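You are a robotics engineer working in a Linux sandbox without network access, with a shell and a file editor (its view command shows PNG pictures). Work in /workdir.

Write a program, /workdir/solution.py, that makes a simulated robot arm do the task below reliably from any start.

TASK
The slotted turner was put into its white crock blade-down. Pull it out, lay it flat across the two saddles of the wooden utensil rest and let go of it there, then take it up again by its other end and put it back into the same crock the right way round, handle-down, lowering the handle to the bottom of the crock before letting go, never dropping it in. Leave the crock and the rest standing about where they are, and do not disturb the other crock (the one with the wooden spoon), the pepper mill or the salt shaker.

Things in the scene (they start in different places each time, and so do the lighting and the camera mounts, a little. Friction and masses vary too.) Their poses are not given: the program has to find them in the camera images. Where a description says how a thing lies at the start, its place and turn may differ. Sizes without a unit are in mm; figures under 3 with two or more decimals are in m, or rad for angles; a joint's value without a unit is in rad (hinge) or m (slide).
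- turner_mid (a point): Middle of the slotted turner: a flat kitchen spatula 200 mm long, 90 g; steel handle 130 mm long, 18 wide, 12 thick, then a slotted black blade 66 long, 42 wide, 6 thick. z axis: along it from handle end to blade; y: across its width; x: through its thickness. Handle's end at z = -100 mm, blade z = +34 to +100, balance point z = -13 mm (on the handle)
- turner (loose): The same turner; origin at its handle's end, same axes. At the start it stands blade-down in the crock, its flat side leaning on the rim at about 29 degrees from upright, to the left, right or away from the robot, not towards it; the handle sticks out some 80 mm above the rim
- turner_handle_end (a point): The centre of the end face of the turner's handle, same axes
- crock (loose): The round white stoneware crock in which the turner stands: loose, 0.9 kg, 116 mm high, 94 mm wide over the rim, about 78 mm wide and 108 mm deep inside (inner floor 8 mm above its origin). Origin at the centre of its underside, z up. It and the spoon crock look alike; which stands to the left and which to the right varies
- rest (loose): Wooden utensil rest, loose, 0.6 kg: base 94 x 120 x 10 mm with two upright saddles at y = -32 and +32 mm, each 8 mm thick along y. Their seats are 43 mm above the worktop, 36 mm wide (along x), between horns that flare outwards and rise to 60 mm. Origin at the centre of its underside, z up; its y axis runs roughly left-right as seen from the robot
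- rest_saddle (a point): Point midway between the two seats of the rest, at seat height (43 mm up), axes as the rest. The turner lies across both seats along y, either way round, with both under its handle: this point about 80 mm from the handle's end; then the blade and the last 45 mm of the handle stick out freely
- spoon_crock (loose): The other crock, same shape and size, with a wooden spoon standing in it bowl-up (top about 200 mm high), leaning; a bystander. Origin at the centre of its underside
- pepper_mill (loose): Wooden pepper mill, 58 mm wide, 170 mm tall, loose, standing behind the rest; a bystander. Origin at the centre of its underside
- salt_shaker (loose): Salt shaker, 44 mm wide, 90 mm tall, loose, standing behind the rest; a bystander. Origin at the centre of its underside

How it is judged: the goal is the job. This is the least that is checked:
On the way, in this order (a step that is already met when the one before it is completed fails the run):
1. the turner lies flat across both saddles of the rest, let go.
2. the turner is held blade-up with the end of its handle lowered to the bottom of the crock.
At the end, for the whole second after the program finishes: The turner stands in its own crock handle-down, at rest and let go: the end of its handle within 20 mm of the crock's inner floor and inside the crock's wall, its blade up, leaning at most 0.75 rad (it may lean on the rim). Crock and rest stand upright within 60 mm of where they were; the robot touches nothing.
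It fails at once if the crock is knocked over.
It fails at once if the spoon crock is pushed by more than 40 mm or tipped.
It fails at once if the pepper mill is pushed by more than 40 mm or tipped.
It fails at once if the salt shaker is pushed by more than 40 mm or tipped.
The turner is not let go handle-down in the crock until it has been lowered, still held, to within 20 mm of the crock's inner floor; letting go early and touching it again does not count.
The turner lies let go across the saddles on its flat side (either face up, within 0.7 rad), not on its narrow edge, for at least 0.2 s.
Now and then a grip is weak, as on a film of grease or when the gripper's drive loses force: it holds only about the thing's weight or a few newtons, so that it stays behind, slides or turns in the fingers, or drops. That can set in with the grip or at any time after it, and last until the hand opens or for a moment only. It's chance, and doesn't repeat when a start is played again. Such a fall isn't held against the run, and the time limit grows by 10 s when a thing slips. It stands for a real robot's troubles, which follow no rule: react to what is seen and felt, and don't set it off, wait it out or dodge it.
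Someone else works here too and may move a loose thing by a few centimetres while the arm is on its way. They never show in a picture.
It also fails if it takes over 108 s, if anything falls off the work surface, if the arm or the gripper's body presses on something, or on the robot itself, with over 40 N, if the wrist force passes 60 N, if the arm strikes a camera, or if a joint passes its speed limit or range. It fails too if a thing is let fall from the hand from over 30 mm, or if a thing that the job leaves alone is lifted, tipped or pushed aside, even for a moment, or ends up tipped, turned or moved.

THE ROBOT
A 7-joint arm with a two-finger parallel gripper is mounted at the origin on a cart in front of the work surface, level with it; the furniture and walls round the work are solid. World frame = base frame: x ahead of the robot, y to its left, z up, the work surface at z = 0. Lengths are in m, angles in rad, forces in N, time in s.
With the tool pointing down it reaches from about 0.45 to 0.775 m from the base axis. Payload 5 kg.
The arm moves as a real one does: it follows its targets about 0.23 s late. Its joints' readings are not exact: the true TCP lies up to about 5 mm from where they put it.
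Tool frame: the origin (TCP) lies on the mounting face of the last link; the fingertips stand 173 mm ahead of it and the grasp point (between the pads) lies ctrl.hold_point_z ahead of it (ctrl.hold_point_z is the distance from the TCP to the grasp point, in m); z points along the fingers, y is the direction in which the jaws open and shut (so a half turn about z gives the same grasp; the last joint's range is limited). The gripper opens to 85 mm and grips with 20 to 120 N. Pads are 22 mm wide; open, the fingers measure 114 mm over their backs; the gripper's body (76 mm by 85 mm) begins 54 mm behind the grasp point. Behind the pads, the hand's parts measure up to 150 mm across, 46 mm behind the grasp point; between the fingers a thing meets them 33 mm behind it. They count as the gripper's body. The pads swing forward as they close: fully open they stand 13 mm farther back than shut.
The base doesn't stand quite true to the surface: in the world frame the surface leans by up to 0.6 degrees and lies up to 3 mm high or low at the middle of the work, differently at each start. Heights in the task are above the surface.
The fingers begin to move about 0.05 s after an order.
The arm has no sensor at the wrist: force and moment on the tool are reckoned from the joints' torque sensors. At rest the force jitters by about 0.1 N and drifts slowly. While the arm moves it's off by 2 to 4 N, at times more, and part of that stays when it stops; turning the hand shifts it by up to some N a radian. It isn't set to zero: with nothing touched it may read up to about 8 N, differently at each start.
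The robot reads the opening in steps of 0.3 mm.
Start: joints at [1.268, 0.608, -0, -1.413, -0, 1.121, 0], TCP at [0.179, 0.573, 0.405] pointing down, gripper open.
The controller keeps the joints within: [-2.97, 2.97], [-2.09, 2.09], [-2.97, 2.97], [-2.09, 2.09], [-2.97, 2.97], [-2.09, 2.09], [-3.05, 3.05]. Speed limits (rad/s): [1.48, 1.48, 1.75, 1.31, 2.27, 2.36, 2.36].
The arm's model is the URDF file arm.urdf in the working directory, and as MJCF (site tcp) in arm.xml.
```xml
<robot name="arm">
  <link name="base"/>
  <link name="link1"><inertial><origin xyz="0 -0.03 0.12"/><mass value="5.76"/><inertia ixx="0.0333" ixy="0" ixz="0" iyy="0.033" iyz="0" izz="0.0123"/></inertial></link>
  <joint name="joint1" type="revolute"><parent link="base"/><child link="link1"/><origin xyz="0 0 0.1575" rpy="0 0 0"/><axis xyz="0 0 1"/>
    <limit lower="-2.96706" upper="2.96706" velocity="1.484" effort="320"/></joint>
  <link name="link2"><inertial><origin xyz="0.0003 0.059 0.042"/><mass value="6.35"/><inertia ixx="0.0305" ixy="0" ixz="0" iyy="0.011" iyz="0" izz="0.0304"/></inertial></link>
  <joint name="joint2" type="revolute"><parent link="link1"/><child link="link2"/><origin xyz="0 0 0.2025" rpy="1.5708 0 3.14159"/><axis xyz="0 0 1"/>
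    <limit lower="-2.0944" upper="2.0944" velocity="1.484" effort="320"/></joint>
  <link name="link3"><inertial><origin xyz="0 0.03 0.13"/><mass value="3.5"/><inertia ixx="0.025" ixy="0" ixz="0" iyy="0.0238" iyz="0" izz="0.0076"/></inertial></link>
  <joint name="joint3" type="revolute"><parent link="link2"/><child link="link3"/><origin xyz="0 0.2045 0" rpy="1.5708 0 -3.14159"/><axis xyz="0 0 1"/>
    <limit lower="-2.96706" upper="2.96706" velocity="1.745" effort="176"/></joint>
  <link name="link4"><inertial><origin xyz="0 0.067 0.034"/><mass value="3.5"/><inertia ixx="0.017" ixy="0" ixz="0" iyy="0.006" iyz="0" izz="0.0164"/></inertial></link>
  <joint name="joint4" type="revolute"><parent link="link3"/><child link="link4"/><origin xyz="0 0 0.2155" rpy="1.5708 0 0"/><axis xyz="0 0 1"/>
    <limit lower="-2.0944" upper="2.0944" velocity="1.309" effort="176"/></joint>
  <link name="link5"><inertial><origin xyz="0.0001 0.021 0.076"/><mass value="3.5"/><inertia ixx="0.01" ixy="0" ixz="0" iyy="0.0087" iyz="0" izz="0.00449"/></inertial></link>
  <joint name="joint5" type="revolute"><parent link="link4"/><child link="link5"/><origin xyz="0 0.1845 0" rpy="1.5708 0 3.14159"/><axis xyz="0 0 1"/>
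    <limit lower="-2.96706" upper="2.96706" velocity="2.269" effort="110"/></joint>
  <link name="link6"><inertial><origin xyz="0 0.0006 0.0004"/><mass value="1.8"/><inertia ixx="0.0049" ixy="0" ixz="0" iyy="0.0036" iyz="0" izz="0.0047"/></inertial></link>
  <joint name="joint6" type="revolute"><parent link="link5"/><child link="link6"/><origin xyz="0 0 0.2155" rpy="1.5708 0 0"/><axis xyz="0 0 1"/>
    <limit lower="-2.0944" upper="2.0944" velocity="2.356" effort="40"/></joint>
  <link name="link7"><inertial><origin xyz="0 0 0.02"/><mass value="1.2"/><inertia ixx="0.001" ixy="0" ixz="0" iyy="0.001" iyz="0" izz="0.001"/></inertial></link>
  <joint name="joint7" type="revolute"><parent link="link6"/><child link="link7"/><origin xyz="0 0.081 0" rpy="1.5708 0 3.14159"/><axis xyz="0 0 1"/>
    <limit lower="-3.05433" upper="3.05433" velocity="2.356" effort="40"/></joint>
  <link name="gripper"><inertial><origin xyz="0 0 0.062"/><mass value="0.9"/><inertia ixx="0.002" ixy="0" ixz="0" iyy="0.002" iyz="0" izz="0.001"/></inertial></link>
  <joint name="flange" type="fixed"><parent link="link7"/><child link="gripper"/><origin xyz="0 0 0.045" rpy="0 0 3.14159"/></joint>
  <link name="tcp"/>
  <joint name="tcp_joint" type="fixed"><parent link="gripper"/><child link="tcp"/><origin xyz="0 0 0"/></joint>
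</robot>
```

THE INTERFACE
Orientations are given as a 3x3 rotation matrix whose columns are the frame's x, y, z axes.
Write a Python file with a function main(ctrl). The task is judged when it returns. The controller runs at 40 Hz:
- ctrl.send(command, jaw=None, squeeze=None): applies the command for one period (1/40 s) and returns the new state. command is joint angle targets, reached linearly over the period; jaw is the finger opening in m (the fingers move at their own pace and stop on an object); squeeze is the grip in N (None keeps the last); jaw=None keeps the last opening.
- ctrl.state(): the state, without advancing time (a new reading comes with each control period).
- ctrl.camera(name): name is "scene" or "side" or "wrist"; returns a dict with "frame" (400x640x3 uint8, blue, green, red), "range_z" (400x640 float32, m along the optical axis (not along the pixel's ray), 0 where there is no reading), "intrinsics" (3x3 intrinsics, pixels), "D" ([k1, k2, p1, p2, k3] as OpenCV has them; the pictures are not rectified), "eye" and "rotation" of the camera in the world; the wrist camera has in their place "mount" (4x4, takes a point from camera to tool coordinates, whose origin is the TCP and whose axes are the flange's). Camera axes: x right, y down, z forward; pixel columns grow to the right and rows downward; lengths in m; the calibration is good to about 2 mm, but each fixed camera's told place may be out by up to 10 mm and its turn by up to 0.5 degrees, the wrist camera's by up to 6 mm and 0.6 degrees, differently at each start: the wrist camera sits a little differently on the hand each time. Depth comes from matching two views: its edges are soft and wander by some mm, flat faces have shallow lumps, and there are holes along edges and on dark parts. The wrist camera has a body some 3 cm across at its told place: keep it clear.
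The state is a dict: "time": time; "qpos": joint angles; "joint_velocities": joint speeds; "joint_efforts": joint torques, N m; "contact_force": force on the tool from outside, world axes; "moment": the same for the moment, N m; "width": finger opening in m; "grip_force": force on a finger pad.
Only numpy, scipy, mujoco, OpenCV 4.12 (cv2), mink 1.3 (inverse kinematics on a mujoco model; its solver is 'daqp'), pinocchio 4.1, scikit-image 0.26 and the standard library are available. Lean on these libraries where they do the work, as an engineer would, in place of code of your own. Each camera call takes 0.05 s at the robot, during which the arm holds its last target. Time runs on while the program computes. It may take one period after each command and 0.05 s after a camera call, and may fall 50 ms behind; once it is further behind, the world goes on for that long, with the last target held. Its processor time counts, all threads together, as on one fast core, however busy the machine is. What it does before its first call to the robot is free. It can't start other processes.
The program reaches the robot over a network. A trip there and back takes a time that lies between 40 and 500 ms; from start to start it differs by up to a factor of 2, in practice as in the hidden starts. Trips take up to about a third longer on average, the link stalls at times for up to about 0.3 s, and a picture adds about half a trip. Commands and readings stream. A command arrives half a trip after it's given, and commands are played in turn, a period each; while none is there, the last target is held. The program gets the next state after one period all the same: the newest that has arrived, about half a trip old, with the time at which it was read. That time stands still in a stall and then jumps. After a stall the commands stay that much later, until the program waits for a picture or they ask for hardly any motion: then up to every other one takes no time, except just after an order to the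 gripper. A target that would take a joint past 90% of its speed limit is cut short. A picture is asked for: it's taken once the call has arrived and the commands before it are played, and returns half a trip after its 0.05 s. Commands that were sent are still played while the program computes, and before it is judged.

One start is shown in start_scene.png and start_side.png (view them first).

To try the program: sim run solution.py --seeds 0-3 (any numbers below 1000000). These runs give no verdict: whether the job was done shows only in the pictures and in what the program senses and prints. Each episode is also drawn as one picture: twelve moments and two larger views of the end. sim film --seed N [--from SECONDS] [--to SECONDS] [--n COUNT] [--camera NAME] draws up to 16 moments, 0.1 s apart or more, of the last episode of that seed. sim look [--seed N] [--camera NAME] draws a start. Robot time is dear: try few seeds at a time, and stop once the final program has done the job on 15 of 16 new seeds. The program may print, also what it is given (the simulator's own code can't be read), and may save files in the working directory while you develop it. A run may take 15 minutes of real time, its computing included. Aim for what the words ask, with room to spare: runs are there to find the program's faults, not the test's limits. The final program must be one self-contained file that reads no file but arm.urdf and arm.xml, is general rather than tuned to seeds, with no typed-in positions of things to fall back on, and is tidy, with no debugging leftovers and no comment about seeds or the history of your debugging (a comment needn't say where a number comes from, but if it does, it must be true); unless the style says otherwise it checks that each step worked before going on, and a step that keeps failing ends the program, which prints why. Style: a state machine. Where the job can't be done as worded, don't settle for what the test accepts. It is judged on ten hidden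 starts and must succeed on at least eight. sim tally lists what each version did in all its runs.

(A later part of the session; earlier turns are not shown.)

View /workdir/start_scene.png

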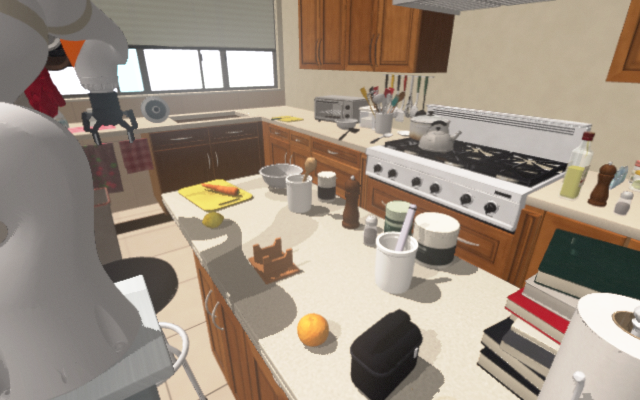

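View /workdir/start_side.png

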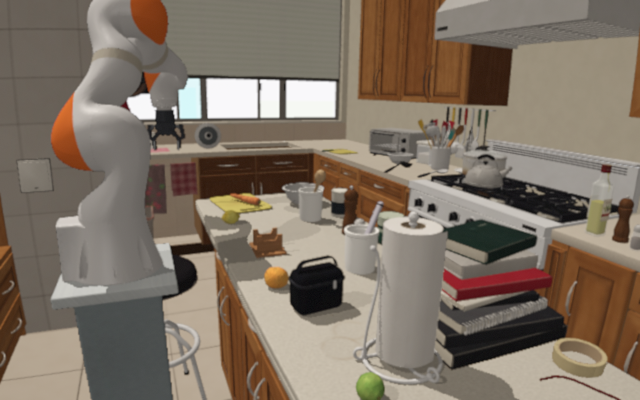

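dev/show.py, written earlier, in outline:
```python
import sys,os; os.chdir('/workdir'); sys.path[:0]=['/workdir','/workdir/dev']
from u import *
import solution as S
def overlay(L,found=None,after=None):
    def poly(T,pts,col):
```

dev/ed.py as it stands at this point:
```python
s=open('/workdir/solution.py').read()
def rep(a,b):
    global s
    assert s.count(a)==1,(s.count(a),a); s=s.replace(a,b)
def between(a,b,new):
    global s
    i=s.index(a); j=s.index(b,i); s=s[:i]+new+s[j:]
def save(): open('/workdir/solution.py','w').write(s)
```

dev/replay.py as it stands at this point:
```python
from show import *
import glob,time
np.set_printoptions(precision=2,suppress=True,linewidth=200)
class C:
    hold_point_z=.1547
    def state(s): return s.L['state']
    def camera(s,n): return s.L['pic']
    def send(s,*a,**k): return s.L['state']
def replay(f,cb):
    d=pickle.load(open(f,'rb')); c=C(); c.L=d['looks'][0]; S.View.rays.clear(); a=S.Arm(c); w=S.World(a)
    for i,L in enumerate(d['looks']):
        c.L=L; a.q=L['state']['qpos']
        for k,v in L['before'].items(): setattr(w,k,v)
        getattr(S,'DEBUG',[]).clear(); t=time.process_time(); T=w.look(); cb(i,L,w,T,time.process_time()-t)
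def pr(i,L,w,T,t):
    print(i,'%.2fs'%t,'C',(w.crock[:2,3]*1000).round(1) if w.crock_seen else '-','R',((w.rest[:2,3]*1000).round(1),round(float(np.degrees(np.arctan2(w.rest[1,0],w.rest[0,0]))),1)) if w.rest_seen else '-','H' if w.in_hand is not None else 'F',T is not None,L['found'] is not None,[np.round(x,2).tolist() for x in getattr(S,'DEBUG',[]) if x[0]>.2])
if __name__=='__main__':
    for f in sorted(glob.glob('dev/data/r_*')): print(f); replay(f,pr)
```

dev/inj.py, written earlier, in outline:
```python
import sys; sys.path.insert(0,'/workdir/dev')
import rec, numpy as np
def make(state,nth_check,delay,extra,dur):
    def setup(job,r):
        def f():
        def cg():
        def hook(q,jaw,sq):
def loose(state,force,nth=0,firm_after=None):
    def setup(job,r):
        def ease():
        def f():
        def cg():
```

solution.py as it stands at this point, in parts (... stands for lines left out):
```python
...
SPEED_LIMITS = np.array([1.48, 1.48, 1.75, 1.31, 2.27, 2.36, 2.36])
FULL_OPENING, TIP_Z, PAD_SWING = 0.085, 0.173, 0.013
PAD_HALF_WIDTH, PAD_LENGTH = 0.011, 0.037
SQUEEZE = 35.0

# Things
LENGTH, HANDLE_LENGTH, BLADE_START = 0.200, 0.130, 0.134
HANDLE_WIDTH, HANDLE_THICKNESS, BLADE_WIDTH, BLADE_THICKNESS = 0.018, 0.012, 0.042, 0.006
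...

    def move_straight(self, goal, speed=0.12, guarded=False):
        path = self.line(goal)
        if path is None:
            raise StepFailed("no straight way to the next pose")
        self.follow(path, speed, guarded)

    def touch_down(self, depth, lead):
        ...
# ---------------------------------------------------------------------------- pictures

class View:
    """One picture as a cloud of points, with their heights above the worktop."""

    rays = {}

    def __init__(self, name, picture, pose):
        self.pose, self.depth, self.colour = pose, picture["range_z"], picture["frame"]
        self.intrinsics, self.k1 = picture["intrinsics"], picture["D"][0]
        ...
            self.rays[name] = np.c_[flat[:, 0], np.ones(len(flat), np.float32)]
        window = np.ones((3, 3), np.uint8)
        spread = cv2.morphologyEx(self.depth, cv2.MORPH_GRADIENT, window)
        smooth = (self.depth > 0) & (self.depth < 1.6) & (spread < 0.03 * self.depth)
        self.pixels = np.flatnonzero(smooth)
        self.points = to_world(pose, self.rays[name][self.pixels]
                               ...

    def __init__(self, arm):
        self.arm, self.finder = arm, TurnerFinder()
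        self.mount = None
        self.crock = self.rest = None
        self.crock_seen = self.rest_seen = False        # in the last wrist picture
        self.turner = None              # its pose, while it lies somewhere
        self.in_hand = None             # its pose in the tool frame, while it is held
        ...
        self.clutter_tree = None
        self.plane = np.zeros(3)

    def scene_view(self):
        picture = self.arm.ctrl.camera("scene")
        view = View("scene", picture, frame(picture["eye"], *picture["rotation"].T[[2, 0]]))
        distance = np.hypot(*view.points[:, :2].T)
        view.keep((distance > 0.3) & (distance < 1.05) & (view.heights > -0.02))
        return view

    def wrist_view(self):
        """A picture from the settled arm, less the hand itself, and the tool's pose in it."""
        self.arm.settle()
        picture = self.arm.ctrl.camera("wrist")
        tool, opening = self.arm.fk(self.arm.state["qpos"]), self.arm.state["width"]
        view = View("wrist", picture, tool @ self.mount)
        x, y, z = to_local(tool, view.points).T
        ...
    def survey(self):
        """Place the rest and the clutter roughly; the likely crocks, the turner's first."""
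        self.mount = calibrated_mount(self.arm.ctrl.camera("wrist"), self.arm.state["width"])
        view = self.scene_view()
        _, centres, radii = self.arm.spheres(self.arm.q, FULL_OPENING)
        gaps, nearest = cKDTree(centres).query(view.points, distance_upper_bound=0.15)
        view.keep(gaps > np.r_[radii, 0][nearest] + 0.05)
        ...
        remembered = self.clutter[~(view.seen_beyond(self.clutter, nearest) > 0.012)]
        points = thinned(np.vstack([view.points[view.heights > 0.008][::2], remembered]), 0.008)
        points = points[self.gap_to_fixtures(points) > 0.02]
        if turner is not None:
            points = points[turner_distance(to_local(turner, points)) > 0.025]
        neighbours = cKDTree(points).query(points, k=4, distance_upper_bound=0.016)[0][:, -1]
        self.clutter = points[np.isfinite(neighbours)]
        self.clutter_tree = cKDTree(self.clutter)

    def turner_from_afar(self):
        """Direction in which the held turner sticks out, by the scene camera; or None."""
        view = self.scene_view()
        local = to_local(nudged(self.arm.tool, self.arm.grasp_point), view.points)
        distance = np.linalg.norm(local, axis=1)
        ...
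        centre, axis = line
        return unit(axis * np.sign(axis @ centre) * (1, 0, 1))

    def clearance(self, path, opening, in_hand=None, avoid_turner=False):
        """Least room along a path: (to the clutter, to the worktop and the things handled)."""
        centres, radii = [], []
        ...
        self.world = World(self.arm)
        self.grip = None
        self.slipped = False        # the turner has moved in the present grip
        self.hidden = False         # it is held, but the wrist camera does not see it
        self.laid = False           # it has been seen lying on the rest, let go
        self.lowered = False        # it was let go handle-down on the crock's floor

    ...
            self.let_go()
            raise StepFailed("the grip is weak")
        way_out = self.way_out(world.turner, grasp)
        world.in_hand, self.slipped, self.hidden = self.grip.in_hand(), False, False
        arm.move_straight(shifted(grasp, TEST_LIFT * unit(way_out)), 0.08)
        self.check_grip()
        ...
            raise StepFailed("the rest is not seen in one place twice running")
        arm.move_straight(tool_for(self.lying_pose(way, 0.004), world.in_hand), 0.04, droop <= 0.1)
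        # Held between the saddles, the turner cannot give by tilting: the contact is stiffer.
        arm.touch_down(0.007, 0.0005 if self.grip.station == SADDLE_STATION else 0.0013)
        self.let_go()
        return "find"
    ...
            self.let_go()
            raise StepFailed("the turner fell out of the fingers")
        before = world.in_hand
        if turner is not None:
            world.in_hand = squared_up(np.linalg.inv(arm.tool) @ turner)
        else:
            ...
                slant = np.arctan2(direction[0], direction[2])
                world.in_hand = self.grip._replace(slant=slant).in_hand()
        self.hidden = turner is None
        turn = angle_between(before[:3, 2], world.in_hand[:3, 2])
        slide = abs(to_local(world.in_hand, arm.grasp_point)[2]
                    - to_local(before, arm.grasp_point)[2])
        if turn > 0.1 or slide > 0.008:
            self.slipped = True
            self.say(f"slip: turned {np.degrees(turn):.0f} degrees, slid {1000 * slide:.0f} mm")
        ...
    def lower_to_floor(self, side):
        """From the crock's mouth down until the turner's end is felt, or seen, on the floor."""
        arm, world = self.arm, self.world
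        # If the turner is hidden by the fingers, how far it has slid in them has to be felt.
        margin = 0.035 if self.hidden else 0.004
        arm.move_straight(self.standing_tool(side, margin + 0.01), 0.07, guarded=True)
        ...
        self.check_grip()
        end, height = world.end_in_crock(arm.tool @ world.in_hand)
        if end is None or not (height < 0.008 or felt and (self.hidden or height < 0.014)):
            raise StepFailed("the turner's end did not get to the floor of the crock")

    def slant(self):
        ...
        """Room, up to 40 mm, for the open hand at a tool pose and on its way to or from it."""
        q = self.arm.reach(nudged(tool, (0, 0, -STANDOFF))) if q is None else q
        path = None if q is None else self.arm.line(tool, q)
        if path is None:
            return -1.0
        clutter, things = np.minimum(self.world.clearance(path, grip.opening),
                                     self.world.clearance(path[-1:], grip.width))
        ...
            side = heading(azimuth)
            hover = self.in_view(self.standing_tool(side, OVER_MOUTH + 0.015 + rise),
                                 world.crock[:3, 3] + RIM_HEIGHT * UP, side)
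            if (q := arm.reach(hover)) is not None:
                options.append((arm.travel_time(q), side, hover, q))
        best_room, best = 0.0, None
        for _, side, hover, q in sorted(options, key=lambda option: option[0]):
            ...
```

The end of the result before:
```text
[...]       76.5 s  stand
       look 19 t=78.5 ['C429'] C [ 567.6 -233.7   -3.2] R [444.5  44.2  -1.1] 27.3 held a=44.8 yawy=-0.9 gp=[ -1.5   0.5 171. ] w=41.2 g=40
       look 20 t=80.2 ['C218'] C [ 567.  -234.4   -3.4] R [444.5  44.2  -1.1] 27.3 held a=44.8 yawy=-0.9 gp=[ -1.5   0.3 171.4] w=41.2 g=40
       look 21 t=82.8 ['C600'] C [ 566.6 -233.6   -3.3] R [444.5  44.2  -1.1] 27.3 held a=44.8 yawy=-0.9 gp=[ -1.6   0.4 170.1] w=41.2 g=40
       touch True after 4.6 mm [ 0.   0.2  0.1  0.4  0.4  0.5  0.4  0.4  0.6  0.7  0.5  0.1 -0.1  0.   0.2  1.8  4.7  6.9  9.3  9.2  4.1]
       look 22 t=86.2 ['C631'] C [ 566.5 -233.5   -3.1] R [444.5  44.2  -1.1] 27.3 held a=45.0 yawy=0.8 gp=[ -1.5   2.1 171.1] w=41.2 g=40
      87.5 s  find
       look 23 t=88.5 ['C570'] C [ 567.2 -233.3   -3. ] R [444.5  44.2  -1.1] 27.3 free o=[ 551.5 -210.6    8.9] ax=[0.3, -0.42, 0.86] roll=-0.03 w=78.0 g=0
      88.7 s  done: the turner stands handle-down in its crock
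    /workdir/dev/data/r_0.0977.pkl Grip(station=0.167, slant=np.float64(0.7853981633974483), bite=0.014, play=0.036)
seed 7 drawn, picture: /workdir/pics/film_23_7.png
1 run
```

```bash
cd /workdir; sim film --seed 7 --from 21 --to 44 --n 16 --camera side; python - <<'E'
import sys; sys.path.insert(0,'dev')
from show import *
import glob
np.set_printoptions(precision=2,suppress=True,linewidth=200)
for f in glob.glob('dev/data/r_*')+glob.glob('dev/old/r_*'):
    d=pickle.load(open(f,'rb')); q=np.array([l[0] for l in d['log']]); print(f,q.min(0),q.max(0))
d=pickle.load(open('dev/data/r_0.1239.pkl','rb'))
for i in range(19,27): print(d['looks'][i]['q'])
d=pickle.load(open('dev/data/r_0.0977.pkl','rb'))
ims=[]
for i in range(4,10):
    L=d['looks'][i]; G=d['looks'][i+1]['before']['in_hand']; 
    if G is not None: print(i,np.degrees(np.arctan2(G[0,2],G[2,2])), 'hanging would be', np.degrees(np.arctan2(-fk(L['q'])[2,0],-fk(L['q'])[2,2])))
    ims.append(overlay(L,None if G is None else fk(L['q'])@G,L['after']))
for n,p,s in d['scene'][1:]: ims.append(p['frame'])
sheet(ims)
E
```

View /workdir/dev/t.png

```text
picture: /workdir/pics/part_2_7.png
dev/data/r_0.0977.pkl [-0.87  0.37 -0.   -2.06 -1.08  0.62 -2.72] [ 1.27  1.05  0.   -1.06  0.65  1.81  2.74]
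dev/data/r_0.1290.pkl [-0.61  0.38 -0.   -1.85 -0.91  0.56 -2.44] [ 1.27  1.02  0.   -0.78  0.46  1.95  2.9 ]
dev/data/r_0.1239.pkl [-0.79  0.11 -0.47 -2.04 -0.47  0.25 -2.79] [ 1.27  0.88  0.   -1.18  1.44  1.46  3.02]
dev/old/r_0.1373.pkl [-0.75  0.41 -0.   -1.75 -0.52  0.63 -2.24] [ 1.27  1.2   0.   -0.92  0.76  1.8   2.57]
dev/old/r_0.1082.pkl [-0.25  0.4  -0.   -1.93 -1.08  0.81 -2.45] [ 1.27  1.02  0.   -1.07  0.28  1.54  2.62]
dev/old/r_0.1290.pkl [-0.55  0.38 -0.   -1.85 -0.37  0.56 -2.44] [ 1.27  1.04  0.   -0.95  0.46  1.74  0.  ]
dev/old/r_0.1369.pkl [-0.65  0.48 -0.   -1.79 -0.57  0.58 -3.02] [ 1.27  1.04  0.06 -1.03  0.91  1.59  2.58]
dev/old/r_0.1239.pkl [-0.7   0.3  -0.   -1.94 -1.26  0.53 -2.78] [ 1.27  1.33  0.   -0.76  0.98  1.46  2.48]
dev/old/r_0.1150.pkl [-0.53  0.39 -0.88 -1.98 -0.52 -0.18 -2.67] [ 1.27  0.89  0.   -1.18  1.64  1.44  3.02]
dev/old/r_0.1151.pkl [-0.56  0.37 -0.   -1.94 -0.89  0.27 -2.99] [ 1.27  0.93  0.85 -1.06  0.6   1.58  2.92]
[ 0.51  0.78  0.   -1.7  -0.45  0.95  2.44]
[-0.01  0.29 -0.47 -1.97  0.25  0.28  3.02]
[-0.25  0.5  -0.25 -1.7   0.24  0.25  3.02]
[-0.7   0.3   0.   -1.93  0.97  0.53  1.68]
[-0.56  0.52 -0.   -1.66  0.84  0.48  1.92]
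[-0.58  0.66  0.   -1.76  1.33  0.38  1.37]
[-0.58  0.69  0.   -1.77  1.43  0.37  1.26]
[-0.65  0.49 -0.   -1.9   1.22  0.43  1.43]
4 -39.87412157010545 hanging would be -39.87412157010546
5 -14.33369060579351 hanging would be -39.87412054336452
6 -14.550312595209824 hanging would be -14.333690585913441
7 -14.089380721088286 hanging would be -14.550312621477708
8 -14.261796815575698 hanging would be 1.130131106686562
```

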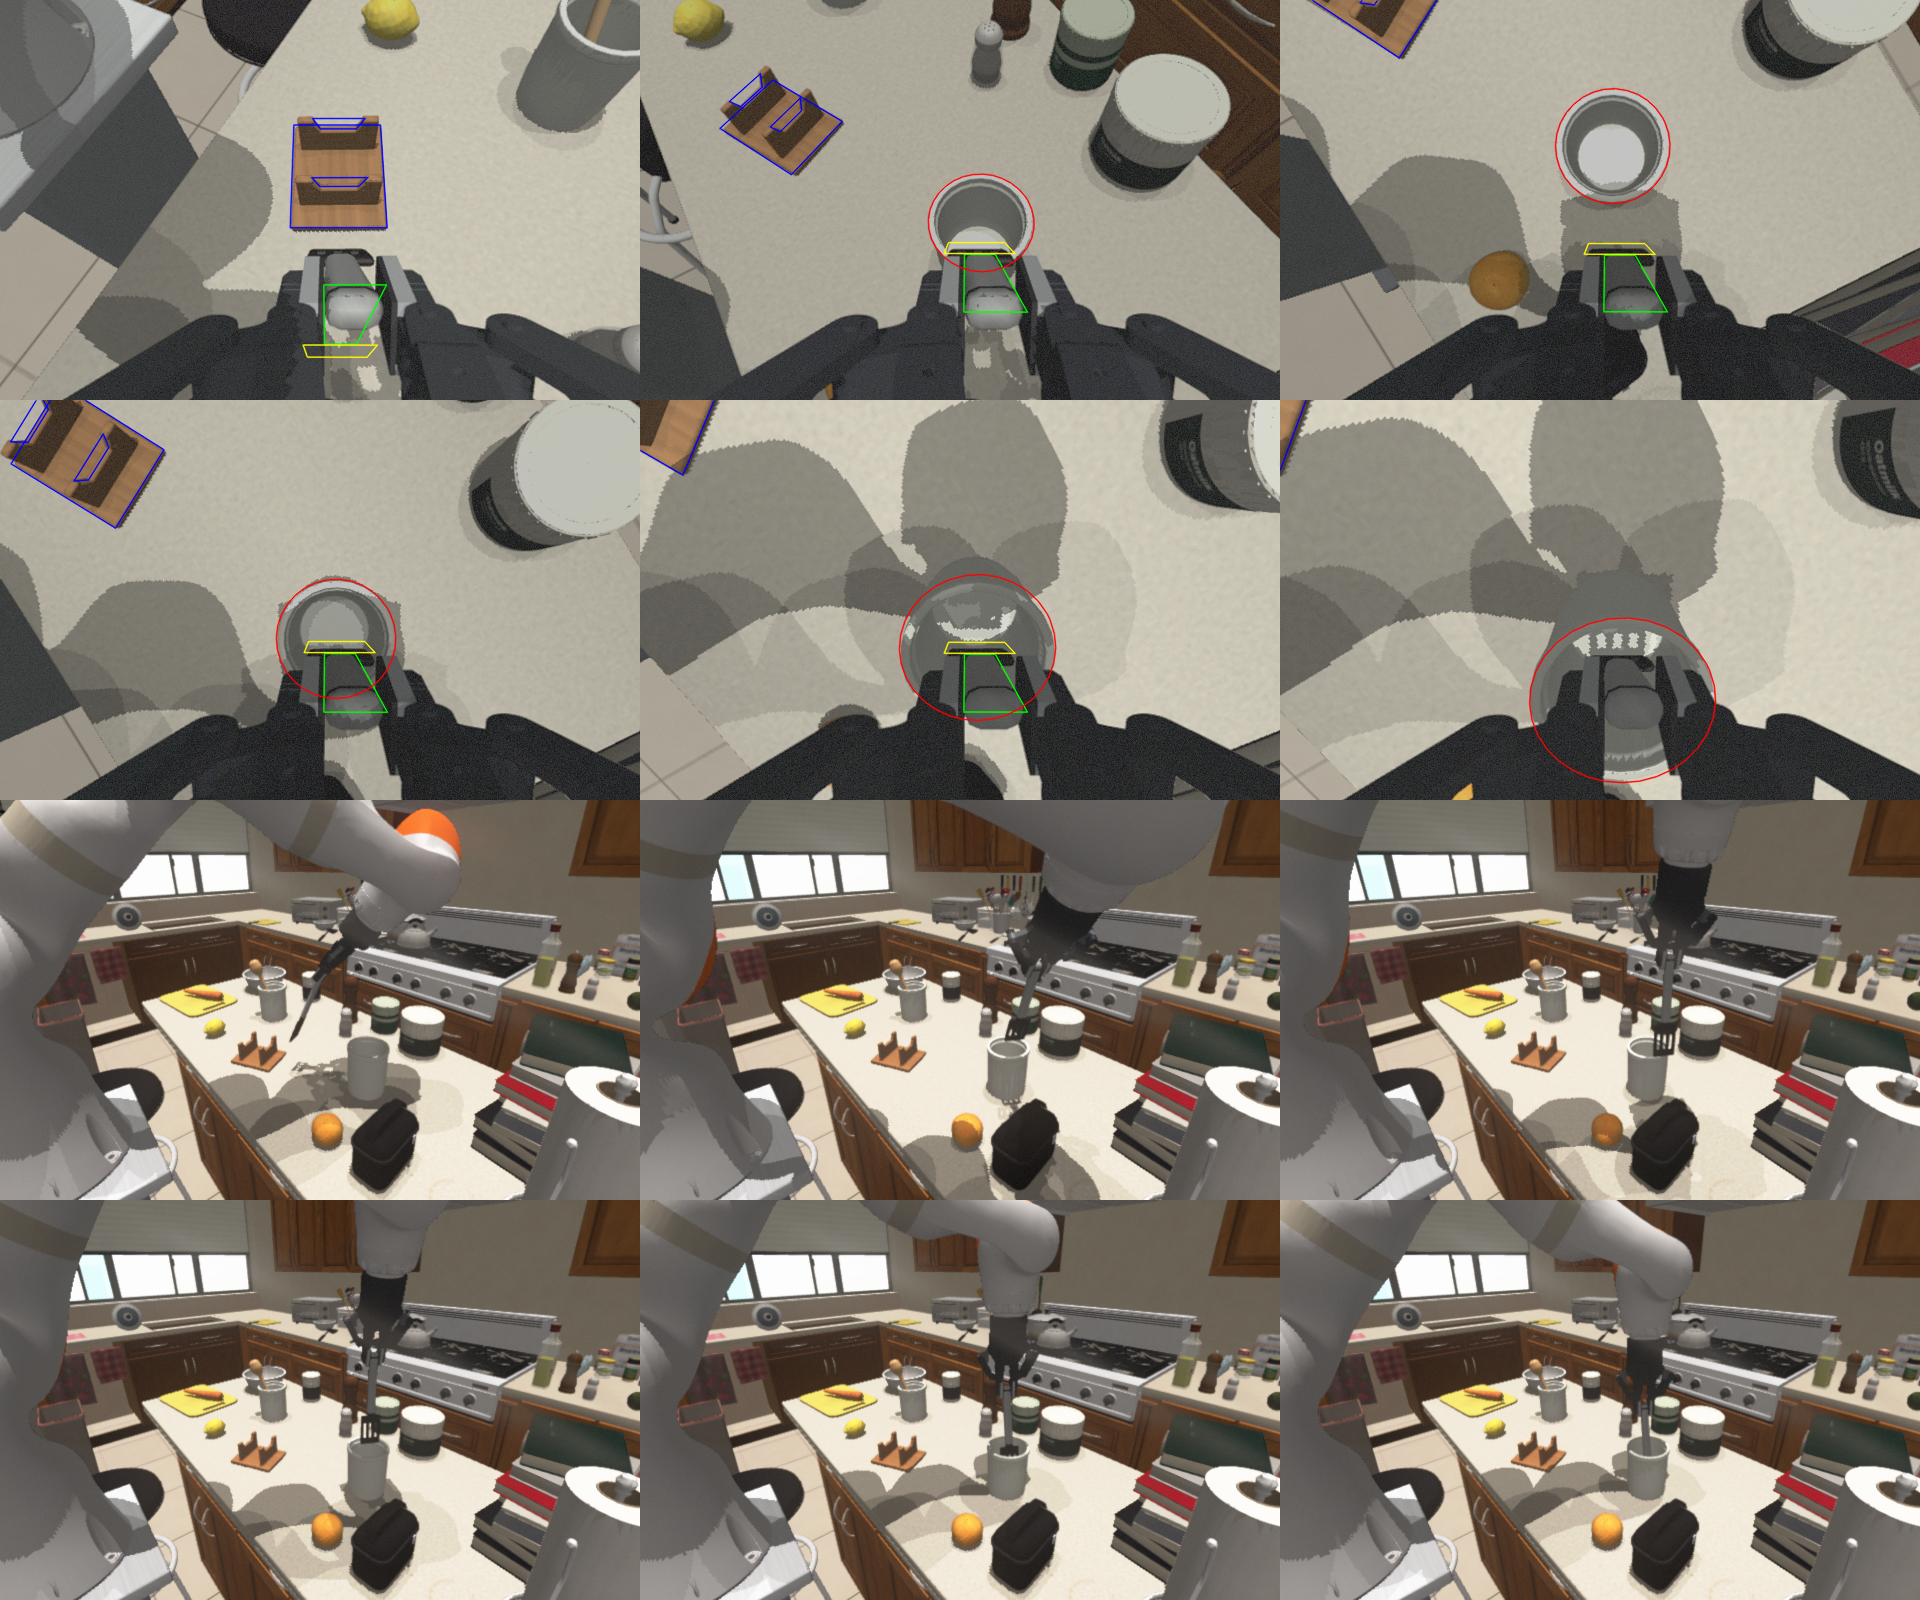

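```bash
cd /workdir; python - <<'E'
import sys; sys.path.insert(0,'dev')
from show import *
d=pickle.load(open('dev/data/r_0.0977.pkl','rb')); ims=[]
for i in (4,6,8):
    L=d['looks'][i]; c=L['pic']; M=L['after']['mount']; P=S.to_world(M,campts(c)); z=c['range_z']
    sm=cv2.morphologyEx(z,cv2.MORPH_GRADIENT,np.ones((3,3),np.uint8))<.03*z
    k=(z>0)&(abs(P[...,1])<.024)&(P[...,2]<.4); im=np.zeros((600,640,3),np.uint8)
    for m,col in ((k&~sm,(0,0,255)),(k&sm,(255,255,255))):
        for p in P[m]: cv2.circle(im,(int(400+p[0]*2000),int((p[2]-.1)*2000)),0,col)
    ims.append(im)
for i in (4,6,8):
    z=d['looks'][i]['pic']['range_z']; ims.append(cv2.resize(hcol(z,z>0,.1,.4)[200:400,250:463],(640,600),interpolation=0))
sheet(ims)
E
```

View /workdir/dev/t.png

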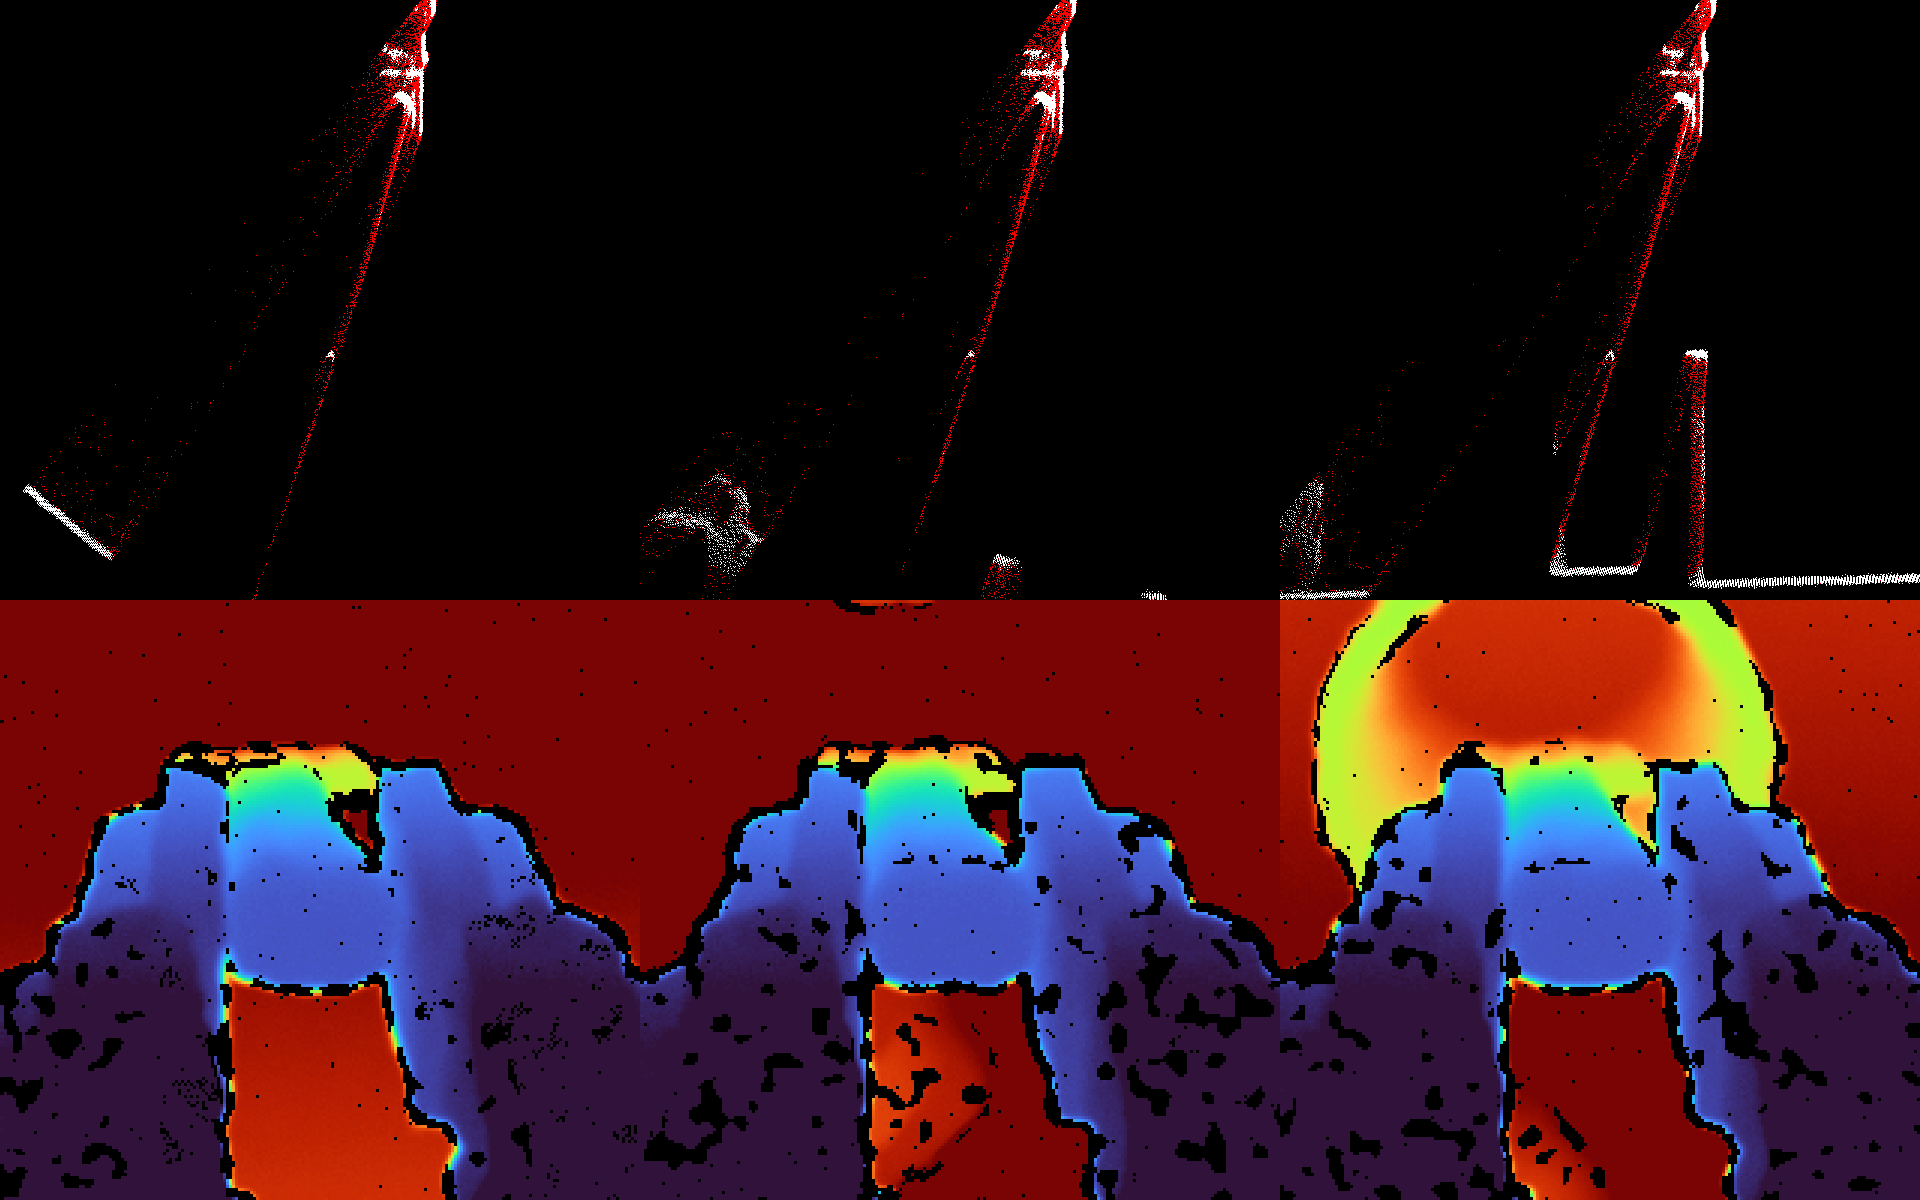

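```bash
cd /workdir; python - <<'E'
import sys; sys.path.insert(0,'dev')
from ed import *
rep('''    """One picture as a cloud of points, with their heights above the worktop."""''',
'''    """One picture as a cloud of points, with their heights above the worktop.

    Pixels round which the depth varies by more than `max_spread` of itself are left out."""''')
rep("def __init__(self, name, picture, pose):","def __init__(self, name, picture, pose, max_spread=0.03):")
rep("(spread < 0.03 * self.depth)","(spread < max_spread * self.depth)")
between("    def scene_view(self):","    def wrist_view","")
rep('''        view = self.scene_view()
        _, centres''','''        picture = self.arm.ctrl.camera("scene")
        view = View("scene", picture, frame(picture["eye"], *picture["rotation"].T[[2, 0]]))
        distance = np.hypot(*view.points[:, :2].T)
        view.keep((distance > 0.3) & (distance < 1.05) & (view.heights > -0.02))
        _, centres''')
rep('''        picture = self.arm.ctrl.camera("wrist")
        tool, opening''','''        picture = self.picture = self.arm.ctrl.camera("wrist")
        tool, opening''')
rep("        self.mount = None\n","        self.mount = None\n        self.picture = None             # the last one from the wrist\n")
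between("    def turner_from_afar","    def clearance",'''    def glimpse(self, grip):
        """Rough pose in the hand of a turner that has swung until it is seen almost end-on.

        Its face is then a steep ramp in the depth picture; if even that is missing, it points
        along the line of sight. Its near end shows between the pads."""
        tool, eye = self.arm.tool, self.mount[:3, 3]
        view = View("wrist", self.picture, tool @ self.mount, max_spread=np.inf)
        view.keep(np.abs(to_local(tool, view.points)[:, 1]) < HANDLE_WIDTH / 3)
        view.keep((view.heights > 0.006) & (self.gap_to_fixtures(view.points) > 0.006))
        points = to_local(tool, view.points) * (1, 0, 1)
        pivot = along(grip.in_hand(), grip.station)
        distance = np.linalg.norm(points - pivot, axis=1)
        ramp = points[(distance > 0.015) & (distance < 0.12) & (points[:, 2] > pivot[2] - 0.01)]
        line = self.finder.fit_line(ramp, cell=0.001, radius=0.003) if len(ramp) > 100 else None
        if line is None:
            centre, direction = pivot, unit((pivot - eye) * (1, 0, 1))
        else:
            centre, direction = line
            direction = direction * np.sign(direction @ (centre - pivot))
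            normal = np.cross((0, 1, 0), direction)
            centre = centre - np.sign(normal @ (eye - centre)) * HANDLE_THICKNESS / 2 * normal
        between = points[(distance < 0.045) & (points[:, 2] > 0.118)]
        near = np.percentile(between @ direction, 3) if len(between) > 50 else pivot @ direction
        near_end = centre + (near - centre @ direction) * direction
        origin = near_end + LENGTH * direction if grip.on_blade else near_end
        return frame(origin, grip.lead * direction, np.cross((0, 1, 0), direction))

''')
between("        if turner is not None:\n            world.in_hand = squared_up","        turn = angle_between",'''        world.in_hand = (world.glimpse(self.grip) if turner is None
                         else squared_up(np.linalg.inv(arm.tool) @ turner))
''')
rep("        self.hidden = False         # it is held, but the wrist camera does not see it\n","")
rep("world.in_hand, self.slipped, self.hidden = self.grip.in_hand(), False, False","world.in_hand, self.slipped = self.grip.in_hand(), False")
between("        # If the turner is hidden by the fingers","            raise StepFailed(\"the turner's end did not get",'''        margin = 0.012 if self.slipped else 0.004
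        arm.move_straight(self.standing_tool(side, margin + 0.01), 0.07, guarded=True)
        self.check_grip()
        arm.move_straight(self.standing_tool(side, margin), 0.03, guarded=True)
        felt = arm.touch_down(margin + 0.007, 0.002)
        self.check_grip()
        end, height = world.end_in_crock(arm.tool @ world.in_hand)
        if end is None or height > (0.014 if felt else 0.008):
''')
rep("if turn > 0.1 or slide > 0.008:","if turn > 0.12 or slide > 0.008:")
rep("0.0005 if self.grip.station","0.0008 if self.grip.station")
rep("        if path is None:\n            return -1.0\n","        if path is None or path[:, 5].min() < MIN_WRIST_BEND:\n            return -1.0\n")
rep("            if (q := arm.reach(hover)) is not None:\n","            q = arm.reach(hover)\n            if q is not None and abs(q[6]) < 2.8:       # the last joint has range to spare\n")
rep("SQUEEZE = 35.0\n","SQUEEZE = 35.0\nMIN_WRIST_BEND = 0.35           # of joint 6; the wrist is singular when straight\n")
save()
E
cat > dev/replay3.py <<'E'
from replay import *
def pr(i,L,w,T,t):
    if w.in_hand is None or L['state']['width']<.005: return
    g=S.BLADE_GRIPS[0] if L['state']['width']>.03 else S.HANDLE_GRIPS[0]
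    def f(G): d=G[:3,2]*g.lead; return round(float(np.degrees(np.arctan2(d[0],d[2]))),1),(S.to_local(G,w.arm.grasp_point)*1000).round(1)
    print(' ',i,f(w.glimpse(g)),None if T is None else f(np.linalg.inv(w.arm.tool)@T))
for f in ['dev/data/r_0.0977.pkl']: print(f); replay(f,pr)
E
python dev/replay3.py
mk(){ echo "import sys; sys.path.insert(0,'/workdir/dev')
import inj
_m=inj.$2
def main(ctrl): _m(ctrl)" > dev/$1.py; }
mk iL2 "loose('stand',3.0)"; mk iC "make('stand',2,12,0.004,16)"; mk iL3 "loose('lay',2.0,1)"
sim run dev/iL2.py --seeds 8 >dev/o1 & sim run dev/iC.py --seeds 9 >dev/o2;  wait; sim run dev/iL3.py --seeds 10 >dev/o3; cat dev/o1 dev/o2 dev/o3
```

```text
dev/data/r_0.0977.pkl
  3 (49.7, array([ 3.5,  0. , 10.1])) (50.1, array([-3.8, -1.3, 13.5]))
  4 (-16.5, array([0.5, 0. , 7.8])) None
  5 (-16.4, array([0.6, 0. , 7.8])) None
  6 (-16.4, array([0.5, 0. , 7.8])) None
  7 (-16.2, array([0.6, 0. , 7.7])) None
  8 (-16.6, array([0.3, 0. , 7.8])) None
  9 (-17.9, array([0.5, 0. , 8.1])) None
  13 (49.5, array([ 3.3,  0. , 10.7])) (50.0, array([-3.5, -1. , 14.1]))
  14 (49.4, array([ 3.1,  0. , 10.8])) (50.1, array([ 3.7, -0.7, 14. ]))
  15 (49.4, array([ 3.3,  0. , 10.8])) (50.1, array([ 3.7, -0.4, 14.1]))
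  18 (45.9, array([  4. ,   0. , 174.6])) (44.9, array([ -1.8,   1. , 170.8]))
  19 (45.9, array([  3.8,   0. , 174.5])) (44.7, array([ -1.5,   0.4, 171.8]))
  20 (45.9, array([  3.7,   0. , 174.5])) (44.8, array([ -1.6,   0.3, 171.4]))
  21 (45.8, array([  3.7,   0. , 174.4])) (44.8, array([ -1.6,   0.5, 171.9]))
  22 (46.3, array([  3.8,   0. , 174.5])) (45.0, array([ -1.5,   2.1, 170.9]))
seed 8: ran (62.04 s, 2.19 s of it while the program computed)
  peaks (forces smoothed over 0.04 s; joint_speed as a share of its limit): {'wrist_N': 11.27, 'joint_speed': 0.71}
  printed:
       0.0 s  survey
       look 0 t=3.8 ['R359'] C None R [491.3 -23.7  -0.5] -16.3 None w=85.1 g=0
       look 1 t=6.0 ['C462', 'R76'] C [558.1 328.8  -1.3] R [491.3 -23.7  -0.5] -16.3 free o=[586.9 394.  184.1] ax=[-0.2, -0.44, -0.87] roll=0.00 w=85.1 g=0
       6.1 s  pick
       look 2 t=9.2 ['C519'] C [555.7 326.4  -1.2] R [491.3 -23.7  -0.5] -16.3 free o=[587.3 393.1 184. ] ax=[-0.21, -0.44, -0.87] roll=-0.00 w=53.9 g=0
       look 3 t=12.8 ['C343'] C [555.4 326.3  -1.2] R [491.3 -23.7  -0.5] -16.3 held a=50.2 yawy=0.2 gp=[-4.1 -1.  12.6] w=17.3 g=38
      13.4 s  lay
       look 4 t=15.3 ['R145'] C [555.4 326.3  -1.2] R [491.3 -23.7  -3. ] -16.3 held a=50.2 yawy=1.3 gp=[-4.3 -0.3 13.5] w=17.3 g=38
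       look 5 t=17.4 ['R250'] C [555.4 326.3  -1.2] R [487.5 -23.6  -2.8] -16.7 held a=50.2 yawy=1.0 gp=[-4.3  0.1 12. ] w=17.3 g=38
       touch True after 4.3 mm [ 0.   0.1  0.1  0.2  0.2  0.3  0.6  0.6  0.5  0.6  0.3  0.5  0.2  0.4  0.3  0.5  0.3  0.2  0.5  3.7  7.1 10.7 12.4  7.6]
      22.3 s  find
       look 6 t=23.2 ['R265'] C [555.4 326.3  -1.2] R [487.5 -22.9  -2.8] -16.9 free o=[510.8  56.7  46.2] ax=[-0.3, -0.96, -0.0] roll=0.00 w=53.9 g=0
      23.4 s  pick
       look 7 t=29.1 ['R243'] C [555.4 326.3  -1.2] R [491.  -25.8  -0.7] -17.0 free o=[516.1  51.1  47.8] ax=[-0.31, -0.95, 0.0] roll=-0.01 w=78.0 g=0
       look 8 t=32.6 ['R227'] C [555.4 326.3  -1.2] R [490.5 -25.5  -0.7] -17.0 held a=44.9 yawy=-2.5 gp=[  2.7   2.2 171.3] w=41.2 g=39
      33.8 s  stand
       LOOSE 40.7833 0.04194243617826325 2.7151914685964584
       look 9 t=43.6 ['C625'] C [556.5 330.1  -1.9] R [490.5 -25.5  -0.7] -17.0 held a=-2.3 yawy=0.3 gp=[ -5.9   0.5 175.6] w=42.0 g=3
      43.7 s  slip: turned 47 degrees, slid 4 mm
       look 10 t=45.6 ['C468'] C [556.9 330.3  -1.1] R [490.5 -25.5  -0.7] -17.0 held a=-2.4 yawy=1.6 gp=[ -6.    0.4 174.6] w=42.0 g=3
       look 11 t=47.1 ['C454'] C [556.9 331.6  -1.4] R [490.5 -25.5  -0.7] -17.0 held a=-2.5 yawy=0.3 gp=[ -5.7   0.4 175.3] w=42.0 g=3
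       look 12 t=49.7 ['C594'] C [555.7 333.2  -2.6] R [490.5 -25.5  -0.7] -17.0 held a=-2.4 yawy=0.0 gp=[ -5.8   0.2 173. ] w=42.0 g=3
       touch True after 18.7 mm [ 0.   0.1 -0.2 -0.3 -0.3 -0.  -0.  -0.3 -0.5 -0.6 -0.4 -0.1 -0.2  0.3  0.1 -0.3 -0.2 -0.1  0.3  0.3  0.3  0.2 -0.1  0.  -0.2 -0.6 -0.6 -0.6 -0.6 -0.4  0.1  1.6  1.8
      2.   2.2  1.9  1.9  1.5  1.3  1.4  1.1  1.2  1.1  1.6  1.5  1.6  1.7  3.   3.5  3.7  3.6  2.7]
       look 13 t=56.3 ['C427'] C [555.9 326.3  -2.7] R [490.5 -25.5  -0.7] -17.0 held a=-7.7 yawy=2.5 gp=[ -6.1   1.2 172.4] w=42.0 g=3
      57.5 s  find
       look 14 t=58.5 ['C690', 'R133'] C [556.7 327.6  -2.5] R [490.5 -25.5  -3.5] -17.0 None w=78.0 g=0
       look 15 t=60.5 ['C455'] C [557.7 329.6  -1.2] R [490.5 -25.5  -3.5] -17.0 free o=[557.5 299.6  10.7] ax=[-0.02, 0.51, 0.86] roll=-0.02 w=85.1 g=0
      60.6 s  done: the turner stands handle-down in its crock
    /workdir/dev/data/r_0.1042.pkl Grip(station=0.167, slant=np.float64(0.7853981633974483), bite=0.014, play=0.036)
seed 8 drawn, picture: /workdir/pics/film_24_8.png
1 run
seed 9: ran (30.34 s, 1.73 s of it while the program computed)
  peaks (forces smoothed over 0.04 s; joint_speed as a share of its limit): {'wrist_N': 14.11, 'joint_speed': 0.71}
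  printed:
       0.0 s  survey
       look 0 t=4.0 ['R318'] C None R [480.8  66.3  -2.9] -6.5 None w=85.1 g=0
       look 1 t=6.2 ['C456', 'R216'] C [ 595.  -236.1   -1.6] R [478.7  64.3  -2.9] -6.9 free o=[ 641.4 -180.6  184.3] ax=[-0.32, -0.37, -0.87] roll=-0.02 w=85.1 g=0
       6.3 s  pick
       look 2 t=9.0 ['C492', 'R48'] C [ 590.4 -238.8   -1.2] R [478.7  64.3  -2.9] -6.9 free o=[ 640.2 -182.1  182.8] ax=[-0.34, -0.37, -0.87] roll=0.01 w=53.9 g=0
       look 3 t=12.9 ['C333', 'R12'] C [ 590.5 -238.2   -1. ] R [478.7  64.3  -2.9] -6.9 held a=50.0 yawy=0.4 gp=[-4.3 -0.3 13.4] w=17.3 g=37
      13.6 s  lay
       look 4 t=18.5 ['R165'] C [ 590.5 -238.2   -1. ] R [478.7  64.3   0.5] -6.9 held a=50.0 yawy=0.6 gp=[ 4.3  0.5 14.4] w=17.3 g=37
       look 5 t=20.7 ['R251'] C [ 590.5 -238.2   -1. ] R [478.   65.9  -1.1] -7.8 held a=49.8 yawy=1.0 gp=[ 4.   1.4 15.5] w=17.3 g=37
       touch True after 4.2 mm [ 0.  -0.4 -0.3 -0.3 -0.3 -0.1  0.1 -0.2 -0.1 -0.1 -0.  -0.1 -0.2 -0.2 -0.1 -0.3 -0.4  0.   0.4  0.8  1.9  7.3 10.5 14.  13.2  7.3]
      25.9 s  find
       look 6 t=27.0 ['R251'] C [ 590.5 -238.2   -1. ] R [478.5  65.9  -0.4] -8.0 free o=[469.1 -13.4  48. ] ax=[0.12, 0.99, 0.01] roll=-0.00 w=53.9 g=0
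      27.1 s  pick
      27.1 s  pick failed: no free way to the next pose
      27.1 s  find
       look 7 t=27.5 ['R250'] C [ 590.5 -238.2   -1. ] R [478.2  65.9  -0.4] -8.1 free o=[468.9 -13.9  47.9] ax=[0.11, 0.99, 0.01] roll=0.01 w=74.0 g=0
      27.7 s  pick
      27.7 s  pick failed: no free way to the next pose
      27.7 s  find
       look 8 t=28.1 ['R242'] C [ 590.5 -238.2   -1. ] R [478.4  65.9  -0.4] -7.8 free o=[468.7 -12.8  47.9] ax=[0.13, 0.99, 0.01] roll=-0.00 w=78.0 g=0
      28.3 s  pick
      28.3 s  pick failed: no free way to the next pose
      28.3 s  find
       look 9 t=28.7 ['R252'] C [ 590.5 -238.2   -1. ] R [478.5  65.9  -0.4] -8.0 free o=[466.  -13.2  47.9] ax=[0.14, 0.99, 0.01] roll=-0.01 w=78.0 g=0
      28.9 s  pick
      28.9 s  pick failed: no free way to the next pose
      28.9 s  giving up: pick keeps failing
    /workdir/dev/data/r_0.1124.pkl Grip(station=0.017, slant=np.float64(0.8726646259971648), bite=0.013, play=0.036)
seed 9 drawn, picture: /workdir/pics/film_25_9.png
1 run
seed 10: ran (103.11 s, 4.38 s of it while the program computed)
  peaks (forces smoothed over 0.04 s; joint_speed as a share of its limit): {'wrist_N': 12.17, 'joint_speed': 0.71}
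  printed:
    /workdir/solution.py:342: RuntimeWarning: invalid value encountered in multiply
      smooth = (self.depth > 0) & (self.depth < 1.6) & (spread < max_spread * self.depth)
       0.0 s  survey
       look 0 t=4.2 ['R309'] C None R [451.9  32.5  -0.9] -13.4 None w=85.1 g=0
       look 1 t=6.1 ['C460', 'R402'] C [630.6 179.3  -1.1] R [453.2  32.4  -1.9] -13.5 free o=[651.7 109.5 183. ] ax=[-0.16, 0.47, -0.87] roll=0.00 w=85.1 g=0
       6.3 s  pick
       look 2 t=8.8 ['C511', 'R360'] C [625.7 178.   -1.1] R [448.7  29.6   1. ] -13.5 free o=[650.6 106.7 183.6] ax=[-0.17, 0.47, -0.87] roll=-0.02 w=53.9 g=0
       look 3 t=12.7 ['C373', 'R305'] C [626.2 178.   -0.7] R [450.1  29.4   1.4] -13.7 held a=50.1 yawy=0.2 gp=[-4.3 -1.6 14.7] w=17.3 g=37
      13.3 s  lay
       look 4 t=16.0 ['C324', 'R171'] C [630.6 180.1   2.1] R [451.9  31.3   1.1] -13.7 held a=50.2 yawy=0.9 gp=[ 4.6  2.4 14.9] w=17.3 g=38
       LOOSE 22.3917 0.017955775494068855 1.76692770794034
       look 5 t=24.5 ['C75', 'R164'] C [630.6 180.1   2.1] R [451.9  31.3   0.9] -13.7 None w=17.9 g=2
      24.9 s  slip: turned 88 degrees, slid 25 mm
      26.3 s  the turner hangs too steeply to be laid: into the crock, for a new grip
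      26.3 s  stand
       look 6 t=28.1 ['C144', 'R0'] C [630.6 180.1   0.2] R [451.9  31.3   0.9] -13.7 None w=17.9 g=1
       look 7 t=30.6 [] C [630.6 180.1   0.2] R [451.9  31.3   0.9] -13.7 None w=17.9 g=1
       look 8 t=33.7 ['C113', 'R0'] C [630.6 180.1  -0.5] R [451.9  31.3   0.9] -13.7 None w=17.9 g=1
       touch False after 19.0 mm [ 0.   0.1  0.3  0.4  0.4  0.5  0.4  0.4  0.7  0.6  1.   0.8  1.3  1.3  1.3  1.2  1.4  1.5  1.7  1.9  1.6  1.9  1.6  1.4  1.3  1.1  0.8  1.   0.7  0.3  0.2  0.2 -0.2
     -0.2 -0.2 -0.3 -0.8 -0.7 -0.8 -0.7 -0.3 -0.4 -0.2 -0.2 -0.3 -0.4 -0.6 -0.7 -0.4 -0.7 -0.9 -0.8 -0.9]
       look 9 t=40.8 ['C67', 'R0'] C [630.6 180.1  -0.5] R [451.9  31.3   0.9] -13.7 None w=17.9 g=1
      42.4 s  find
       look 10 t=43.5 ['C562', 'R0'] C [629.7 177.9  -0.5] R [451.9  31.3   0.9] -13.7 free o=[658.  241.9 186.3] ax=[-0.2, -0.44, -0.88] roll=0.03 w=53.9 g=0
      43.7 s  pick
       look 11 t=47.5 ['C509', 'R0'] C [631.3 173.2  -0.4] R [451.9  31.3   0.9] -13.7 free o=[659.3 241.  185.7] ax=[-0.2, -0.44, -0.87] roll=0.02 w=53.9 g=0
       look 12 t=51.5 ['C358'] C [630.7 173.   -0.4] R [451.9  31.3   0.9] -13.7 held a=50.1 yawy=0.4 gp=[-3.6 -2.4 12.5] w=17.3 g=38
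      52.1 s  lay
       look 13 t=54.1 ['C406', 'R162'] C [627.3 179.   -3.2] R [451.9  31.3  -2. ] -13.7 held a=49.9 yawy=1.3 gp=[-3.4 -1.6 13.9] w=17.3 g=38
       look 14 t=56.4 ['C0', 'R275'] C [627.3 179.   -3.2] R [450.4  31.5  -0.7] -13.5 held a=49.9 yawy=-1.9 gp=[-3.5  1.1 15.1] w=17.3 g=38
       touch True after 3.4 mm [ 0.   0.3  0.4  0.4  0.5  0.6  0.5  0.5  0.1  0.3  0.2  0.2  0.3  0.3 -0.1 -0.1  0.1  1.8  4.9  8.2 11.3 12.8  7.6]
      61.2 s  find
       look 15 t=62.3 ['C0', 'R256'] C [627.3 179.   -3.2] R [450.8  31.6  -0.9] -13.5 free o=[470.6 109.8  48.4] ax=[-0.24, -0.97, -0.0] roll=0.01 w=53.9 g=0
      62.4 s  pick
       look 16 t=68.3 ['C5', 'R234'] C [627.3 179.   -3.2] R [451.4  31.9   1.2] -13.4 free o=[471.3 106.8  50.3] ax=[-0.25, -0.97, -0.0] roll=-0.00 w=78.0 g=0
      72.2 s  pick failed: the grip is weak
      72.2 s  find
       look 17 t=73.2 ['C17', 'R224'] C [627.3 179.   -3.2] R [451.3  31.7   1.3] -13.6 free o=[469.1 106.8  50.4] ax=[-0.24, -0.97, -0.0] roll=0.01 w=78.0 g=0
      73.4 s  pick
       look 18 t=74.7 ['C5', 'R227'] C [627.3 179.   -3.2] R [451.5  32.    1.1] -13.8 free o=[471.9 107.3  50.3] ax=[-0.26, -0.97, -0.0] roll=-0.00 w=78.0 g=0
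       look 19 t=78.6 ['C95', 'R263'] C [627.3 179.    1.6] R [451.1  31.5   1.2] -13.4 None w=0.0 g=0
      80.2 s  pick failed: the turner fell out of the fingers
      80.2 s  find
       look 20 t=81.3 ['C172', 'R248'] C [629.8 179.    1.9] R [451.5  31.9   1.2] -13.5 free o=[470.1 109.5  50.6] ax=[-0.24, -0.97, -0.0] roll=-0.01 w=78.0 g=0
      81.5 s  pick
       look 21 t=83.0 ['C16', 'R237'] C [629.8 179.    1.9] R [451.5  31.9   1. ] -13.7 free o=[473.4 108.   50.4] ax=[-0.27, -0.96, -0.0] roll=0.00 w=78.0 g=0
       look 22 t=86.8 ['C89', 'R233'] C [629.8 179.    1.9] R [451.4  31.5   1.2] -13.5 held a=44.8 yawy=1.0 gp=[  1.9  -2.1 169.7] w=41.2 g=40
      88.0 s  stand
       look 23 t=90.4 ['C496', 'R0'] C [627.6 174.5  -0.9] R [451.4  31.5   1.2] -13.5 held a=39.6 yawy=-0.8 gp=[ -3.6   0.4 171.6] w=41.2 g=37
       look 24 t=92.3 ['C366'] C [627.  173.8  -1. ] R [451.4  31.5   1.2] -13.5 held a=39.5 yawy=1.0 gp=[ -3.7   2.8 171.8] w=41.2 g=37
       look 25 t=94.9 ['C627', 'R0'] C [627.1 174.1  -0.6] R [451.4  31.5   1.2] -13.5 held a=39.6 yawy=0.9 gp=[ -3.7   2.2 172.2] w=41.2 g=37
       touch True after 6.5 mm [ 0.   0.2  0.1  0.3  0.3  0.3  0.1 -0.3 -0.4 -0.4 -0.3 -0.2 -0.2 -0.1  0.   0.1  0.1  0.1  0.1  0.6  1.6  3.8  5.6  7.8  9.5  5.5]
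       look 26 t=98.9 ['C662', 'R0'] C [627.3 174.   -0.3] R [451.4  31.5   1.2] -13.5 held a=39.8 yawy=-1.0 gp=[ -3.7  -1.5 171.2] w=41.2 g=38
     100.3 s  find
       look 27 t=101.3 ['C539', 'R0'] C [627.5 174.5  -0.6] R [451.4  31.5   1.2] -13.5 free o=[601.  171.7  13.1] ax=[0.51, 0.02, 0.86] roll=0.02 w=78.0 g=0
     101.5 s  done: the turner stands handle-down in its crock
    /workdir/dev/data/r_0.1051.pkl Grip(station=0.167, slant=np.float64(0.7853981633974483), bite=0.014, play=0.036)
seed 10 drawn, picture: /workdir/pics/film_26_10.png
1 run
/workdir/solution.py:342: RuntimeWarning: invalid value encountered in multiply
  smooth = (self.depth > 0) & (self.depth < 1.6) & (spread < max_spread * self.depth)
```

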